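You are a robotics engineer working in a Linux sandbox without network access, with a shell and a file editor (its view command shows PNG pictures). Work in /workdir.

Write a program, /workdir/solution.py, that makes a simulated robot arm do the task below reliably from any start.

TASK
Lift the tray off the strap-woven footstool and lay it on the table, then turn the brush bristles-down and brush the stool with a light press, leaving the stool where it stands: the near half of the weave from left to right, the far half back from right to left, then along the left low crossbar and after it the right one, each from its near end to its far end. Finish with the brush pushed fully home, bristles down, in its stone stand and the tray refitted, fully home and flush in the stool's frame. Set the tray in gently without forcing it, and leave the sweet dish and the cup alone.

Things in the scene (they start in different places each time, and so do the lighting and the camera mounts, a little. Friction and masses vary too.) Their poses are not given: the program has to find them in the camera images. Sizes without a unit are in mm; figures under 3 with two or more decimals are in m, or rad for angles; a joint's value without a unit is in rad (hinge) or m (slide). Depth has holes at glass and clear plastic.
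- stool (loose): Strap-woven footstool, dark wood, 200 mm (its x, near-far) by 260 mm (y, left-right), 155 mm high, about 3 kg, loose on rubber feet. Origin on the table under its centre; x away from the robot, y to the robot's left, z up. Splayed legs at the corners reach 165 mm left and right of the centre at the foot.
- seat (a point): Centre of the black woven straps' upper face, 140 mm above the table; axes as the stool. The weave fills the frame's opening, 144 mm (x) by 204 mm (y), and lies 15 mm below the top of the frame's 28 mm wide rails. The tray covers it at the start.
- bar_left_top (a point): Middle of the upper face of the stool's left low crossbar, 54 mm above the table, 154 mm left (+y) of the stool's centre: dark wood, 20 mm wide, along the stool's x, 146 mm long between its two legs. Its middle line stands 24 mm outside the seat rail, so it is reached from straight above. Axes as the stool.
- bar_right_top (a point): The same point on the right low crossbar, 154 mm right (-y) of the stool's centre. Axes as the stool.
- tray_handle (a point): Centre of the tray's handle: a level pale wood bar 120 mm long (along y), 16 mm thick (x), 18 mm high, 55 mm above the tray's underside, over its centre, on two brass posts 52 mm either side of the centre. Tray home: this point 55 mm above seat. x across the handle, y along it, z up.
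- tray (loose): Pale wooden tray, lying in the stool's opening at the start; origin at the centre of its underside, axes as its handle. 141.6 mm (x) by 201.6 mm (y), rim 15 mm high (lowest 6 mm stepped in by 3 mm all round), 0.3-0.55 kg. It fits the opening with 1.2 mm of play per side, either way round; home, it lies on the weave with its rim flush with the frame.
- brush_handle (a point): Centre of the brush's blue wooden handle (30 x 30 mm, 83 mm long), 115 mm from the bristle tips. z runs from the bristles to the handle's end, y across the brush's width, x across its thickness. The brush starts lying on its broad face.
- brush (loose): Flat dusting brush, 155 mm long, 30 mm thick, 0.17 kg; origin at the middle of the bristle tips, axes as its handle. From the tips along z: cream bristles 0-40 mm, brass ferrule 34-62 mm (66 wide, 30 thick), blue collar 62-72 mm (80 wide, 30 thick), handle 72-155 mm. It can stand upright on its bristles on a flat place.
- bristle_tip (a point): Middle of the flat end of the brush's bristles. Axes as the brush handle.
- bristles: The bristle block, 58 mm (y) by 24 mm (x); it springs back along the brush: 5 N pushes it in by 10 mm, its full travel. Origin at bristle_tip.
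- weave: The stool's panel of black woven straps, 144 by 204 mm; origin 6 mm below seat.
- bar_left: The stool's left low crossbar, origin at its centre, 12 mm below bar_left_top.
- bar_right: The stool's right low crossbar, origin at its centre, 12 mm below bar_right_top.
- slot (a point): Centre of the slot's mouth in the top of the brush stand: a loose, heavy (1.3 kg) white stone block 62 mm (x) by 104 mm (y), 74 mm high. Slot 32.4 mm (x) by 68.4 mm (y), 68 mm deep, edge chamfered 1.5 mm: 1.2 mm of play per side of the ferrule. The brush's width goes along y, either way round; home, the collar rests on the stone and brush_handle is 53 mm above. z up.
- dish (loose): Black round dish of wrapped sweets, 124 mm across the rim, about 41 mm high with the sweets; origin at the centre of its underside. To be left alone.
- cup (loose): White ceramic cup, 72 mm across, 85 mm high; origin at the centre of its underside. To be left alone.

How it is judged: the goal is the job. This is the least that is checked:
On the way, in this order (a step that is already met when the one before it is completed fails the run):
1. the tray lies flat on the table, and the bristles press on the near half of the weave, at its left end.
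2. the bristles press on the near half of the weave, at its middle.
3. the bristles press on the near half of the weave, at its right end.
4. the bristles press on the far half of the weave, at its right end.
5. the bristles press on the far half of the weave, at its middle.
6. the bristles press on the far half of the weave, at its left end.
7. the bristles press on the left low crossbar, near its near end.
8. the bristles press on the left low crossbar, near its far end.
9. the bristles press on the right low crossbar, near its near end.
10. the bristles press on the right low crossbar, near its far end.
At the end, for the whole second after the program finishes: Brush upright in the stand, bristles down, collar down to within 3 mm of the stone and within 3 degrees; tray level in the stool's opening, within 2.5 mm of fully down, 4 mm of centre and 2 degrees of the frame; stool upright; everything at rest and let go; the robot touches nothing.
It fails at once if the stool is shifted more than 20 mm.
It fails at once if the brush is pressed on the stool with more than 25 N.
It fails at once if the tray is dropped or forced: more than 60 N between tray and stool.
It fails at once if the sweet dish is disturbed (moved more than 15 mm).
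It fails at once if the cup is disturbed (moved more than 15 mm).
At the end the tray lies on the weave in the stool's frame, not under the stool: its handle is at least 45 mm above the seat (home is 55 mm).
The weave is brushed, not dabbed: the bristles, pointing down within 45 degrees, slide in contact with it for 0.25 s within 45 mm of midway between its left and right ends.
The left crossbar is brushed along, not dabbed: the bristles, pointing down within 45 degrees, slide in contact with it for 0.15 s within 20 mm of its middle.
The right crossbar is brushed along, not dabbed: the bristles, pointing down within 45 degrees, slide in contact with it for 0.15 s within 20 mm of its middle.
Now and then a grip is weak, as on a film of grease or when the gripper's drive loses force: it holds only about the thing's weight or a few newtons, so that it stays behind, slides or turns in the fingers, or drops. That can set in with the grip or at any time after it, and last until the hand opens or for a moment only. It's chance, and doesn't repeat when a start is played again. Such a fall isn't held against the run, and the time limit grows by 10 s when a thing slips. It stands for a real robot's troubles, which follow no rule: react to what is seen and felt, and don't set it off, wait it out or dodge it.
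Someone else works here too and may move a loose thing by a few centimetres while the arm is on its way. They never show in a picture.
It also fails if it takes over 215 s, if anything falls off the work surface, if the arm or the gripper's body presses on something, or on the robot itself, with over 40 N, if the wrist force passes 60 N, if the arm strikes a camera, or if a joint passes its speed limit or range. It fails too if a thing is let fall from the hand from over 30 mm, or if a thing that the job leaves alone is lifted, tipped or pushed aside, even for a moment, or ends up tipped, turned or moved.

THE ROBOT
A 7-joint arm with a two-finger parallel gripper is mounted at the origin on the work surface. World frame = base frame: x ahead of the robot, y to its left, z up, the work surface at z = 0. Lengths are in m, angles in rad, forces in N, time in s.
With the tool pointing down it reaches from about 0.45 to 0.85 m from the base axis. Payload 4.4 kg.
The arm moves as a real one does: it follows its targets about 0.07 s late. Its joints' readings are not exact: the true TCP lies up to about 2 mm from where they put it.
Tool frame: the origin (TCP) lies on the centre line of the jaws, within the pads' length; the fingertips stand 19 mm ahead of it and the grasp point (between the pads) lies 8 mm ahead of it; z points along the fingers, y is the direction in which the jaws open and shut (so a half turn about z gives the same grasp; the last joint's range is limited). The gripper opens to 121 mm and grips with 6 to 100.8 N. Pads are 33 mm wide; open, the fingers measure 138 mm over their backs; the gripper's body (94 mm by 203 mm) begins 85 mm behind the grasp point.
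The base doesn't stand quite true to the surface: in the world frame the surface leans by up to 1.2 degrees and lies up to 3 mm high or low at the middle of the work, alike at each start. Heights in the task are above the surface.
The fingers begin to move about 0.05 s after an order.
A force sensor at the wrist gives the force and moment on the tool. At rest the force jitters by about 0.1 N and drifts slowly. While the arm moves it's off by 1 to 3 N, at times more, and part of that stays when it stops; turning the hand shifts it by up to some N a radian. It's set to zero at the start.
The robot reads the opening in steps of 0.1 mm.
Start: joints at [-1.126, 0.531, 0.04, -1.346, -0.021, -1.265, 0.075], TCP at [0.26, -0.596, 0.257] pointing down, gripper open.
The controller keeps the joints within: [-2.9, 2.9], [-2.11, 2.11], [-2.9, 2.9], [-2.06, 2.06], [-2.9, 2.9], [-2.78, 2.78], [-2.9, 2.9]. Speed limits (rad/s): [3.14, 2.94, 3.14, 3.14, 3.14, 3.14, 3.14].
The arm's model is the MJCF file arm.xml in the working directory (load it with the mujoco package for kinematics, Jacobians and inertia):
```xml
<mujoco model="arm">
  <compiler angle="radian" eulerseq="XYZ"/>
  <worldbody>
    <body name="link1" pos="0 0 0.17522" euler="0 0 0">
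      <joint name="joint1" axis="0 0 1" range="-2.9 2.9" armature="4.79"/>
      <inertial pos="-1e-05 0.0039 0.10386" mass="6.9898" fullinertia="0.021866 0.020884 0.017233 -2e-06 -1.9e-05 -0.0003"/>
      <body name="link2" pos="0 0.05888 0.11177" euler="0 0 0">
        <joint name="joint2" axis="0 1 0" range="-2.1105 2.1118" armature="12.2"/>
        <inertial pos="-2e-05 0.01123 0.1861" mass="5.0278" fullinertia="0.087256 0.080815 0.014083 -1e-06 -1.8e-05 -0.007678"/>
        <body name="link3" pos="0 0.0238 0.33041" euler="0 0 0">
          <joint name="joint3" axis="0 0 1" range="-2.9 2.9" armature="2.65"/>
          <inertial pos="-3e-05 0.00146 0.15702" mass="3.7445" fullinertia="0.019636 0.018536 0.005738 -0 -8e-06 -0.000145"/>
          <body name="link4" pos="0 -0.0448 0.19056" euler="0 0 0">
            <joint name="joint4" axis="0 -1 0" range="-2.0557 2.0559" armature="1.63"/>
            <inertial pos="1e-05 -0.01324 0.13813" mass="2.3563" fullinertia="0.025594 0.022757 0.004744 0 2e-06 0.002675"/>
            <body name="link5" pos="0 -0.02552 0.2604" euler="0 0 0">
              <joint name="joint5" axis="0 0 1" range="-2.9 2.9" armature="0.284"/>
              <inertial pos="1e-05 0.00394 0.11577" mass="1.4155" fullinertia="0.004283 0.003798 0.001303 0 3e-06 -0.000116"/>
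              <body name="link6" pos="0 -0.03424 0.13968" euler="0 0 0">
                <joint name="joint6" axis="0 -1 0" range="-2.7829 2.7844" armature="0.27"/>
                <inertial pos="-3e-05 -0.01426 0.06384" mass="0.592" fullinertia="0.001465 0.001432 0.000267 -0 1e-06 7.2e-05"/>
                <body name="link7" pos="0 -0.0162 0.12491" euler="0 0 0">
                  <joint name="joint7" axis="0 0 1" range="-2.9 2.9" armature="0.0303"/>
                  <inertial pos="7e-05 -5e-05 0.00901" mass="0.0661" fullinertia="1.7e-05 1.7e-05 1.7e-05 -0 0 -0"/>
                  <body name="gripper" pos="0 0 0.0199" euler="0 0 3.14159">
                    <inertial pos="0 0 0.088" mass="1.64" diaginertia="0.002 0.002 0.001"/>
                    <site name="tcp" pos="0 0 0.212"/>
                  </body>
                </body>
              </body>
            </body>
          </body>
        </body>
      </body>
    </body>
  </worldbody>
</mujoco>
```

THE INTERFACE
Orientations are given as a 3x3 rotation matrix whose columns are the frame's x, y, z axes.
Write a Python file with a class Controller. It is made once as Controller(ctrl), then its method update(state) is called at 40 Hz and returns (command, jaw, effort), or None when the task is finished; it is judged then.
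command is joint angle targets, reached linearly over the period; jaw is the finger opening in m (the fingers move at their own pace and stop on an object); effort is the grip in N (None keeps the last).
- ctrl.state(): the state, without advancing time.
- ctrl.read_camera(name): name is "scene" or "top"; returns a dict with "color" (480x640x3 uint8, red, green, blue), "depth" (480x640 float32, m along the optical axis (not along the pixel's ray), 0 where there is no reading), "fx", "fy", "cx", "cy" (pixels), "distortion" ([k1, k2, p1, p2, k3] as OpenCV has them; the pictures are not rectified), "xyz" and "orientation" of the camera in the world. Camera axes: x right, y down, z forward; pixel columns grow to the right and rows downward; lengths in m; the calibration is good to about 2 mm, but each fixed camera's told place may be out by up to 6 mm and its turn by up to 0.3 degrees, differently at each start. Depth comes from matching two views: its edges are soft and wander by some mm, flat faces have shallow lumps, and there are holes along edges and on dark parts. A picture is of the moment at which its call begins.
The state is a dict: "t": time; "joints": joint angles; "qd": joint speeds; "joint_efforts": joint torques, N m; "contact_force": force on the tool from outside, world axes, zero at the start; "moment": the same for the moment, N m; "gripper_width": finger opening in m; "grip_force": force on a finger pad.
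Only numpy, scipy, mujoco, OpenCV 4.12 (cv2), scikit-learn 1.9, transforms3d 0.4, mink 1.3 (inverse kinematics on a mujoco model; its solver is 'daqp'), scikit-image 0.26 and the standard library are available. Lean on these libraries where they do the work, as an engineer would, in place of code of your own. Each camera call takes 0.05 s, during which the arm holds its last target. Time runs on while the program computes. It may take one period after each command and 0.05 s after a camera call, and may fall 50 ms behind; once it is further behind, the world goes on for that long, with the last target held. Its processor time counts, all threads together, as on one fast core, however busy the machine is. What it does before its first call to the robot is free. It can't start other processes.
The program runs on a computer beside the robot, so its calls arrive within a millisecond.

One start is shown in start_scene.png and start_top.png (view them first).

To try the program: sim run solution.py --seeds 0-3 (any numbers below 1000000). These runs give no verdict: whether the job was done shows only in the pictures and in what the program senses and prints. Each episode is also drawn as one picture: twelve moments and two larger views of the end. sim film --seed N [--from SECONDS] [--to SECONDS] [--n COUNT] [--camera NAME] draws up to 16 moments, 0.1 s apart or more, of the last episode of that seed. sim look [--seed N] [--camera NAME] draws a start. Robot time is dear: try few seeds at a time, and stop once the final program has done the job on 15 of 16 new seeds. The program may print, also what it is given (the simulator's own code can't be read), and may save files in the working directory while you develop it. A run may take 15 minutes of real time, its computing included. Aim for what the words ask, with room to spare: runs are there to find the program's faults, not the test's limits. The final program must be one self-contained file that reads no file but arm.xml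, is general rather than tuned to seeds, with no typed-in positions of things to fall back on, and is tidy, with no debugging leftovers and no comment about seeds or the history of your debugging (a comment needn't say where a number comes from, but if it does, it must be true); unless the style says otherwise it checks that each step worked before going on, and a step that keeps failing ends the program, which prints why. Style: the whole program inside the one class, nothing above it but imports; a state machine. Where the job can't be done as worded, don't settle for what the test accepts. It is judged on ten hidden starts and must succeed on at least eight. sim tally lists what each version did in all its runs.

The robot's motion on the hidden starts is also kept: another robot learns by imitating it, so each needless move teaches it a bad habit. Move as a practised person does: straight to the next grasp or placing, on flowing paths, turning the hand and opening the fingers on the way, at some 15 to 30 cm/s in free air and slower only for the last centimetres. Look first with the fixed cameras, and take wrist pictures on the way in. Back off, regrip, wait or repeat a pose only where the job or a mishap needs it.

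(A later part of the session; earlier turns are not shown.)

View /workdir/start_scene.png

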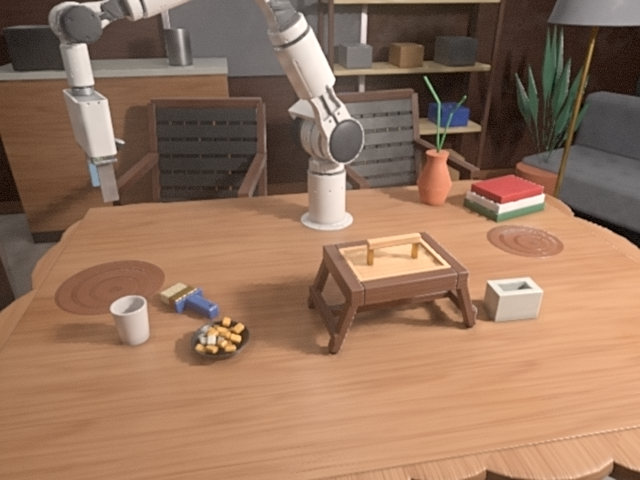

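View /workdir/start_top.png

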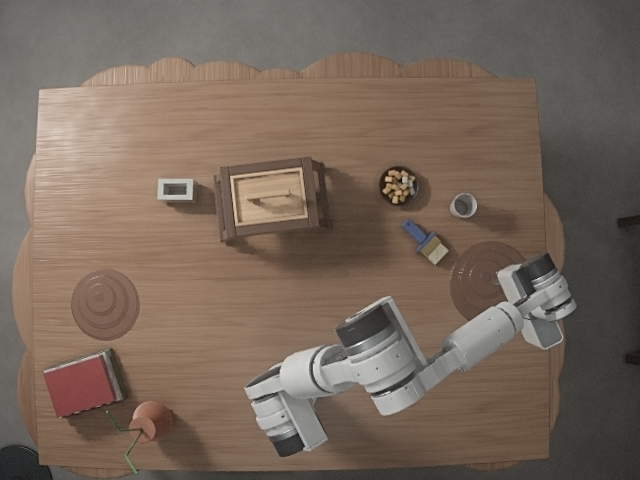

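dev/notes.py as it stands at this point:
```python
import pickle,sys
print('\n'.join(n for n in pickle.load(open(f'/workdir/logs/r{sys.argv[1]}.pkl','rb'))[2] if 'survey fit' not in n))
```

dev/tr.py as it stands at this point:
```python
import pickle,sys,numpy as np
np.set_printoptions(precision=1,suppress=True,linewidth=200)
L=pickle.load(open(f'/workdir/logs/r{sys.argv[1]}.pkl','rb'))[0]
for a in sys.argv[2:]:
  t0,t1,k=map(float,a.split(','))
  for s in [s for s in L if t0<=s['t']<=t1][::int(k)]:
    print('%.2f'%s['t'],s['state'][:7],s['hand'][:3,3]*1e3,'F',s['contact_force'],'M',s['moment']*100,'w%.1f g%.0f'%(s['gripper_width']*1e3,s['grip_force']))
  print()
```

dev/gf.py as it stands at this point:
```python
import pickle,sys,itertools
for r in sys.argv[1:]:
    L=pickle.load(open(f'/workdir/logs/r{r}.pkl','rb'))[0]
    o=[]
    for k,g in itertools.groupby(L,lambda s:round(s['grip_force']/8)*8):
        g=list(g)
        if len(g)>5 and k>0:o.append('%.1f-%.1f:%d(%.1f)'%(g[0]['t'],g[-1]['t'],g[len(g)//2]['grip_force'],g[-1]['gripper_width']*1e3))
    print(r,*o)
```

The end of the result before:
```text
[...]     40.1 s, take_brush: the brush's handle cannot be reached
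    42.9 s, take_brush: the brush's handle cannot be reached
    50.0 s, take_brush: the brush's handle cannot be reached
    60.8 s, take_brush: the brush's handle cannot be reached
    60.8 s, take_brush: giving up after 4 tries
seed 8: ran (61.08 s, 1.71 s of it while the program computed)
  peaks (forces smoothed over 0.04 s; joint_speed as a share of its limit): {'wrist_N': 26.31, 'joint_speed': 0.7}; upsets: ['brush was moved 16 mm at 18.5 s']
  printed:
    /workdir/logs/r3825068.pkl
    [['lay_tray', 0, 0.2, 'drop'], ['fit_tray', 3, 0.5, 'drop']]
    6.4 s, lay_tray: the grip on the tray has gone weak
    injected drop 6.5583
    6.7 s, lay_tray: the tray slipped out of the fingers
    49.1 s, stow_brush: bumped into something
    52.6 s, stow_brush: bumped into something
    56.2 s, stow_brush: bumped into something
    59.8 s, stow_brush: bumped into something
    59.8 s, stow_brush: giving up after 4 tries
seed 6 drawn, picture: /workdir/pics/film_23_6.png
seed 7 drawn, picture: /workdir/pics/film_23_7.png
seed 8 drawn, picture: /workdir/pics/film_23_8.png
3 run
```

```bash
cd /workdir/dev; python notes.py 6 | grep -E -A14 "= stow" | head -40; python tr.py 6 45.5,46.9,2;  python notes.py 8 | grep -E -A9 "= stow" | head -12; python tr.py 8 48.5,49.3,2; python notes.py 7 | sed -n '/^34.0/,$p' | head -60
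```

View /workdir/pics/film_23_7.png

```text
43.31 ===== stow_brush
44.91 stow_brush fit hand d=[-0.3 -0.5 -4. ] a=0.0 q=0.89
44.98 stow_brush fit brush d=[2.9 0.7 3. ] a=0.0 q=0.65
44.98 stow_brush fit brush d=[-1.2 -0.3  2.1] a=3.2 q=0.70
      grip [  3.6  -0.  126.5] tilt 177.3
45.06 stow_brush fit stand d=[ 0.1 -0.4  0. ] a=0.3 q=0.93
45.08 stow_brush fit stand d=[0.1 0.  0. ] a=0.1 q=0.93
46.61 stow_brush LOWER True off floor [-0.2 -0.3 24.2]
46.63 ===== recover
47.63 recover fit hand d=[0.1 0.1 0.2] a=0.0 q=0.85
47.71 recover fit brush d=[1.5 0.4 3.1] a=0.0 q=0.75
47.71 recover fit brush d=[-1.9 -0.4  2.1] a=3.0 q=0.75
      grip [  3.6  -0.  126.3] tilt 177.3
47.76 ===== stow_brush
48.38 stow_brush fit hand d=[-0.3  0.2  0. ] a=0.0 q=0.85
48.46 stow_brush fit brush d=[2.7 0.6 3. ] a=0.0 q=0.73
48.46 stow_brush fit brush d=[-0.3 -0.1  2.2] a=2.6 q=0.74
      grip [  3.8  -0.  126.1] tilt 177.3
48.53 stow_brush fit stand d=[-0.  -0.2  0. ] a=0.1 q=0.92
48.56 stow_brush fit stand d=[0.1 0.  0. ] a=0.0 q=0.92
50.13 stow_brush LOWER True off floor [-0.1 -0.2 24.8]
50.16 ===== recover
51.16 recover fit hand d=[0.5 0.2 0.4] a=0.0 q=0.86
51.23 recover fit brush d=[2.3 0.5 3.4] a=0.0 q=0.75
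51.23 recover fit brush d=[-1.1 -0.2  2.3] a=2.7 q=0.75
      grip [  3.9  -0.  125.9] tilt 177.3
51.28 ===== stow_brush
51.91 stow_brush fit hand d=[-0.2 -0.6 -0.3] a=0.0 q=0.83
51.98 stow_brush fit brush d=[2.  0.5 2.3] a=0.0 q=0.70
51.98 stow_brush fit brush d=[-1.3 -0.3  1.6] a=3.0 q=0.74
      grip [  4.   -0.  125.8] tilt 177.3
52.06 stow_brush fit stand d=[ 0.1 -0.2  0. ] a=0.1 q=0.94
52.08 stow_brush fit stand d=[-0. -0.  0.] a=0.1 q=0.94
53.66 stow_brush LOWER True off floor [ 0.1  0.  25.1]
53.68 ===== recover
54.68 recover fit hand d=[-0.1 -0.1  0.3] a=0.0 q=0.87
54.76 recover fit brush d=[2.2 0.5 2.6] a=0.0 q=0.71
54.76 recover fit brush d=[-0.6 -0.1  1.9] a=2.6 q=0.78
      grip [  4.1  -0.  125.7] tilt 177.3
54.81 ===== stow_brush
45.51 stow_br [ 599.7 -335.8  196.8] F [-1.   0.1 -1.9] M [ 3.4 -6.5 -4.8] w30.9 g82
45.56 stow_br [ 599.7 -336.   194.6] F [-2.  -0.1 -1.3] M [ 2.7 -5.8 -4.1] w30.9 g82
45.61 stow_br [ 599.8 -336.1  192.5] F [-1.4  0.2 -1.2] M [ 2.6 -7.7 -3.7] w30.9 g82
45.66 stow_br [ 599.9 -336.2  190.3] F [-1.7  0.4 -1.8] M [ 4.6 -7.9 -4.6] w30.9 g82
45.71 stow_br [ 599.9 -336.2  188. ] F [-1.5  0.8 -1. ] M [ 3.7 -7.6 -3.5] w30.9 g82
45.76 stow_br [ 599.9 -336.2  185.7] F [-1.8  0.3 -1.2] M [ 3.7 -7.4 -3.8] w30.9 g82
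45.81 stow_br [ 599.9 -336.2  183.3] F [-2.3 -0.6 -0.7] M [ 3.4 -7.5 -4.1] w30.9 g82
45.86 stow_br [ 599.8 -336.2  180.9] F [-2.  -0.4 -2.1] M [ 3.8 -8.4 -3.1] w30.9 g82
45.91 stow_br [ 599.8 -336.2  178.5] F [-1.4 -0.4 -1.3] M [ 4.3 -7.  -3.8] w30.9 g82
45.96 stow_br [ 599.8 -336.2  176.1] F [-1.5 -0.  -2. ] M [ 5.4 -7.6 -3.9] w30.9 g82
46.01 stow_br [ 599.8 -336.2  173.7] F [-1.9 -0.3 -1. ] M [ 2.6 -6.2 -3.9] w30.9 g82
46.06 stow_br [ 599.7 -336.2  171.5] F [-2.2  0.2 -2.1] M [ 3.4 -6.2 -3.8] w30.9 g82
46.11 stow_br [ 599.6 -336.1  169.8] F [-1.9  0.3 -2.5] M [ 3.9 -6.8 -3.9] w30.9 g82
46.16 stow_br [ 599.6 -336.1  168.9] F [-2.  -0.3 -1.6] M [ 4.2 -5.  -4.6] w30.9 g82
46.21 stow_br [ 599.7 -336.1  168.3] F [-1.8 -0.3 -1.4] M [ 3.6 -0.3 -5. ] w30.9 g82
46.26 stow_br [ 599.7 -336.2  167.9] F [-1.9 -0.6 -1.4] M [ 2.4  4.7 -3.6] w30.9 g82
46.31 stow_br [ 599.7 -336.3  167.4] F [-2.4 -0.5 -1.4] M [ 0.9  8.2 -3.8] w30.9 g82
46.36 stow_br [ 599.7 -336.3  166.8] F [-2.8 -0.5 -1.3] M [ 0.3  9.9 -3.6] w30.9 g82
46.41 stow_br [ 599.7 -336.4  166.1] F [-2.6 -0.5 -1.4] M [ 0.3 10.1 -3.5] w30.9 g82
46.46 stow_br [ 599.7 -336.4  165.3] F [-2.2 -0.9 -1.2] M [-0.4 11.  -2.1] w30.9 g82
46.51 stow_br [ 599.7 -336.4  164.6] F [-2.4 -0.9 -1.5] M [ 0.1 13.  -2.9] w30.9 g82
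46.56 stow_br [ 599.7 -336.4  163.7] F [-2.7 -1.1 -1. ] M [-1.5 21.3 -1.7] w30.9 g82
46.61 stow_br [ 599.6 -336.5  162.7] F [-4.6 -0.5 15.1] M [39.4 98.6  1.6] w30.9 g82
46.66 recover [ 599.6 -336.8  162.6] F [-5.3  1.4 20.4] M [101.1 114.1   1.1] w30.9 g82
46.71 recover [ 599.6 -336.8  162.6] F [-5.1  1.5 16.6] M [100.3 101.6   0.4] w30.9 g82
46.76 recover [ 599.7 -336.8  163. ] F [-2.5 -1.  -1.5] M [ 4.4 13.3 -3. ] w30.9 g82
46.81 recover [ 599.3 -336.7  163.9] F [-1.5 -0.9 -1.6] M [ 2.3 -8.9 -4.1] w30.9 g82
46.86 recover [ 598.6 -336.5  164.9] F [-1.7 -0.5 -1.5] M [ 5.6 -3.3 -5.7] w30.9 g82

44.56 ===== stow_brush
46.81 stow_brush fit hand d=[-1.5  1.4 -5. ] a=0.0 q=0.81
46.88 stow_brush fit brush d=[-2.4  0.1  1.8] a=0.0 q=0.72
46.88 stow_brush fit brush d=[-2.9  0.2  1.6] a=0.5 q=0.72
      grip [1.000e-01 0.000e+00 1.299e+02] tilt 180.0
46.96 stow_brush fit stand d=[ 0.  0. -0.] a=0.9 q=0.90
46.98 stow_brush fit stand d=[-0.3  0.1 -0. ] a=0.9 q=0.92
49.03 stow_brush LOWER True off floor [ 0.4  0.1 23.6]
49.06 ===== recover
50.06 recover fit hand d=[ 0.5  0.1 -0.3] a=0.0 q=0.82
--
50.18 ===== stow_brush
48.51 stow_br [600.5 298.9 173.3] F [ 2.   0.4 -1.3] M [ 2.1 -3.  -3.7] w32.3 g85
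48.56 stow_br [600.4 299.  172.4] F [ 1.9  0.2 -1.7] M [ 2.1 -2.3 -3.2] w32.3 g85
48.61 stow_br [600.5 299.  171.8] F [ 2.1  0.  -1.7] M [ 2.3 -1.2 -3.2] w32.3 g85
48.66 stow_br [600.5 299.1 171.4] F [ 1.5 -0.  -1.8] M [ 2.6  5.4 -3.4] w32.3 g85
48.71 stow_br [600.5 299.2 170.8] F [ 1.7 -0.1 -1.5] M [ 2.9  6.5 -3.9] w32.3 g85
48.76 stow_br [600.5 299.2 170.2] F [ 1.7  0.5 -1.4] M [ 3.7  7.4 -3.2] w32.3 g85
48.81 stow_br [600.5 299.2 169.5] F [ 1.2 -0.1 -1.3] M [ 2.5  6.2 -3.1] w32.3 g85
48.86 stow_br [600.5 299.2 168.8] F [ 1.5 -0.2 -1.3] M [ 2.6  4.4 -2.2] w32.3 g85
48.91 stow_br [600.5 299.2 168. ] F [ 1.1 -0.2 -1.5] M [ 2.5  4.3 -1.8] w32.3 g85
48.96 stow_br [600.5 299.2 167.1] F [ 0.8 -0.5 -1. ] M [ 2.6  8.5 -4.2] w32.3 g85
49.01 stow_br [600.6 299.2 165.9] F [ 1.1 -1.6  5.9] M [-13.3  12.5  -2.7] w32.3 g85
49.06 recover [601.  299.2 165.5] F [-2.5  0.4 28.4] M [  6.1 160.5  -5.8] w32.3 g85
49.11 recover [601.  299.2 165.5] F [-3.2 -0.  26.4] M [ -7.7 171.6  -7. ] w32.3 g85
49.16 recover [601.  299.2 165.7] F [-1.1 -0.5 10.1] M [ -8.4 107.2  -5.5] w32.3 g85
49.21 recover [600.6 299.1 166.3] F [ 1.1  0.3 -3. ] M [ 9.7 25.5 -4.7] w32.3 g85
49.26 recover [600.4 299.  167.4] F [ 1.1  0.2 -1.2] M [-1.1 -0.6 -2. ] w32.3 g85
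```

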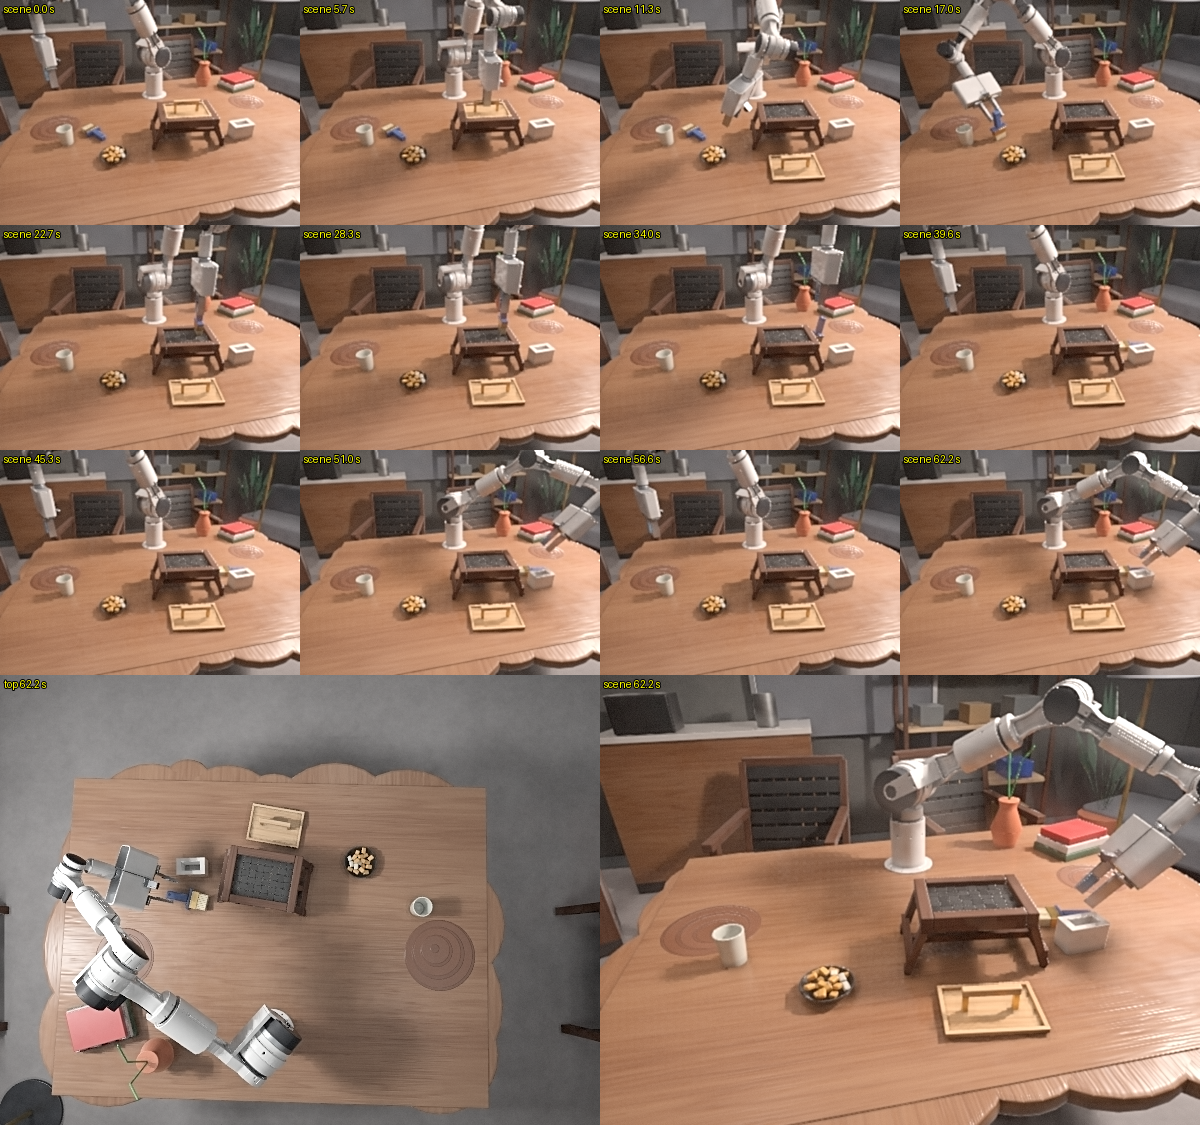

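```bash
cd /workdir/dev; python gf.py 6 7 8; python notes.py 6 | grep -E "stand_brush fit|take_brush fit b|CLOSED|grip" | head -30;  python notes.py 8 | grep -E "stand_brush fit|take_brush fit b|CLOSED|grip"| head -20; python - <<'E'
import pickle
for r in (6,8):
    L=pickle.load(open(f'/workdir/logs/r{r}.pkl','rb'))[0]
    print(r,[(round(s['t'],1),round(s['gripper_width']*1e3,1)) for s in L[::30] if s['grip_force']>30])
E
```

```text
6 5.5-8.9:84(15.7) 13.6-14.9:84(29.6) 22.0-25.5:83(30.5) 27.5-64.2:82(30.6)
7 5.7-9.1:84(15.7) 13.8-16.7:84(29.6) 18.4-22.8:84(29.8) 22.8-25.3:5(30.0) 26.3-33.7:84(29.8)
8 5.6-6.4:84(15.7) 12.1-15.4:84(15.5) 20.9-24.2:81(31.0) 26.2-59.8:84(32.3)
5.49 take_tray CLOSED w=15.7 shift [-1.5  0.1  0. ]
      grip [ 0.5 -0.  56.8] tilt 180.0
12.19 take_brush fit brush d=[-1.2  0.8 -0. ] a=1.7 q=0.75
12.22 take_brush fit brush d=[ 0.6 -0.3 -0. ] a=0.9 q=0.81
13.64 take_brush CLOSED w=29.6 shift [0. 0. 0.]
20.58 take_brush fit brush d=[-1.3 -0.2  0.1] a=1.3 q=0.65
20.61 take_brush fit brush d=[-0.5 -1.2  0. ] a=0.5 q=0.72
22.03 take_brush CLOSED w=30.5 shift [0. 0. 0.]
24.68 stand_brush fit hand d=[ 0.4  1.3 -1.9] a=0.0 q=0.85
24.76 stand_brush fit brush d=[-0.8 -2.8 -4.4] a=0.0 q=0.78
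24.76 stand_brush fit brush d=[-0.2 -0.8 -4.4] a=1.2 q=0.77
      grip [-122.    -0.    39.7] tilt 100.0
26.93 stand_brush fit hand d=[ 0.   0.2 -0.3] a=0.0 q=0.74
27.01 stand_brush fit brush d=[ 0.7  2.7 -0. ] a=1.5 q=0.81
27.51 stand_brush CLOSED w=30.9 shift [0. 0. 0.]
      grip [  3.3  -0.  126.3] tilt 177.3
      grip [  3.3  -0.  126.4] tilt 177.3
      grip [  3.4  -0.  126.7] tilt 177.3
      grip [  3.6  -0.  126.5] tilt 177.3
      grip [  3.6  -0.  126.3] tilt 177.3
      grip [  3.8  -0.  126.1] tilt 177.3
      grip [  3.9  -0.  125.9] tilt 177.3
      grip [  4.   -0.  125.8] tilt 177.3
      grip [  4.1  -0.  125.7] tilt 177.3
      grip [  4.2   0.  125.6] tilt 177.3
5.56 take_tray CLOSED w=15.7 shift [-2.  -0.3  0. ]
12.13 take_tray CLOSED w=15.5 shift [0. 0. 0.]
      grip [-0.4 -0.  56.6] tilt 180.0
19.08 take_brush fit brush d=[  4.9 -11.3   2. ] a=7.4 q=0.68
19.11 take_brush fit brush d=[-0.7 -1.1  0.1] a=0.0 q=0.72
21.11 take_brush CLOSED w=31.2 shift [0. 0. 0.]
23.26 stand_brush fit hand d=[-0.7  0.9 -2. ] a=0.0 q=0.74
23.33 stand_brush fit brush d=[ 0.9  0.6 -1. ] a=0.0 q=0.64
23.33 stand_brush fit brush d=[ 1.8  1.3 -0.8] a=0.6 q=0.62
23.36 stand_brush fit brush d=[0.3 0.3 3.3] a=2.1 q=0.67
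23.36 stand_brush fit brush d=[-6.2 -4.5  4.9] a=4.5 q=0.62
23.36 stand_brush fit brush d=[ 1.2  0.9 -3.2] a=0.2 q=0.68
23.36 stand_brush fit brush d=[2.9 2.1 6.3] a=0.7 q=0.66
      grip [118.    0.   42.8] tilt 100.0
25.66 stand_brush fit hand d=[-0.8 -0.5 -1.4] a=0.0 q=0.86
25.73 stand_brush fit brush d=[-2.1  1.3  0. ] a=6.3 q=0.75
26.48 stand_brush CLOSED w=32.3 shift [0. 0. 0.]
      grip [ -0.6   0.  130.6] tilt 180.0
      grip [ -0.    0.  129.8] tilt 180.0
      grip [  0.3   0.  130.1] tilt 180.0
6 [(5.8, 15.7), (6.6, 15.7), (7.3, 15.7), (8.1, 15.7), (8.9, 15.7), (14.2, 29.6), (14.9, 29.6), (22.5, 30.5), (23.3, 30.5), (24.0, 30.5), (24.8, 30.5), (27.9, 30.9), (28.6, 30.9), (29.4, 30.9), (30.2, 30.9), (30.9, 30.9), (31.7, 30.9), (32.4, 30.9), (33.2, 30.9), (33.9, 30.9), (34.7, 30.9), (35.5, 30.9), (36.2, 30.9), (37.0, 30.9), (37.7, 30.9), (38.5, 30.9), (39.2, 30.9), (40.0, 30.9), (40.8, 30.9), (41.5, 30.9), (42.3, 30.9), (43.0, 30.9), (43.8, 30.9), (44.5, 30.9), (45.3, 30.9), (46.1, 30.9), (46.8, 30.9), (47.6, 30.9), (48.4, 30.9), (49.2, 30.9), (49.9, 30.9), (50.7, 30.9), (51.5, 30.9), (52.3, 30.9), (53.0, 30.9), (53.8, 30.7), (54.5, 30.6), (55.3, 30.6), (56.1, 30.6), (56.9, 30.6), (57.6, 30.6), (58.4, 30.6), (59.1, 30.6), (59.9, 30.6), (60.6, 30.6), (61.4, 30.6), (62.1, 30.6), (62.9, 30.6), (63.6, 30.6)]
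8 [(5.8, 15.7), (12.5, 15.5), (13.2, 15.5), (14.0, 15.5), (14.8, 15.5), (21.6, 31.0), (22.3, 31.0), (23.1, 31.0), (24.0, 31.0), (26.3, 32.3), (27.0, 32.3), (27.8, 32.3), (28.5, 32.3), (29.3, 32.3), (30.1, 32.3), (30.8, 32.3), (31.6, 32.3), (32.3, 32.3), (33.1, 32.3), (33.8, 32.3), (34.6, 32.3), (35.3, 32.3), (36.1, 32.3), (36.9, 32.3), (37.6, 32.3), (38.4, 32.3), (39.1, 32.3), (39.9, 32.3), (40.6, 32.3), (41.4, 32.3), (42.2, 32.3), (42.9, 32.3), (43.7, 32.3), (44.4, 32.3), (45.2, 32.3), (45.9, 32.3), (46.7, 32.3), (47.5, 32.3), (48.2, 32.3), (49.0, 32.3), (49.7, 32.3), (50.5, 32.3), (51.3, 32.3), (52.1, 32.3), (52.8, 32.3), (53.6, 32.3), (54.4, 32.3), (55.2, 32.3), (55.9, 32.3), (56.7, 32.3), (57.5, 32.3), (58.3, 32.3), (59.0, 32.3), (59.8, 32.3)]
```

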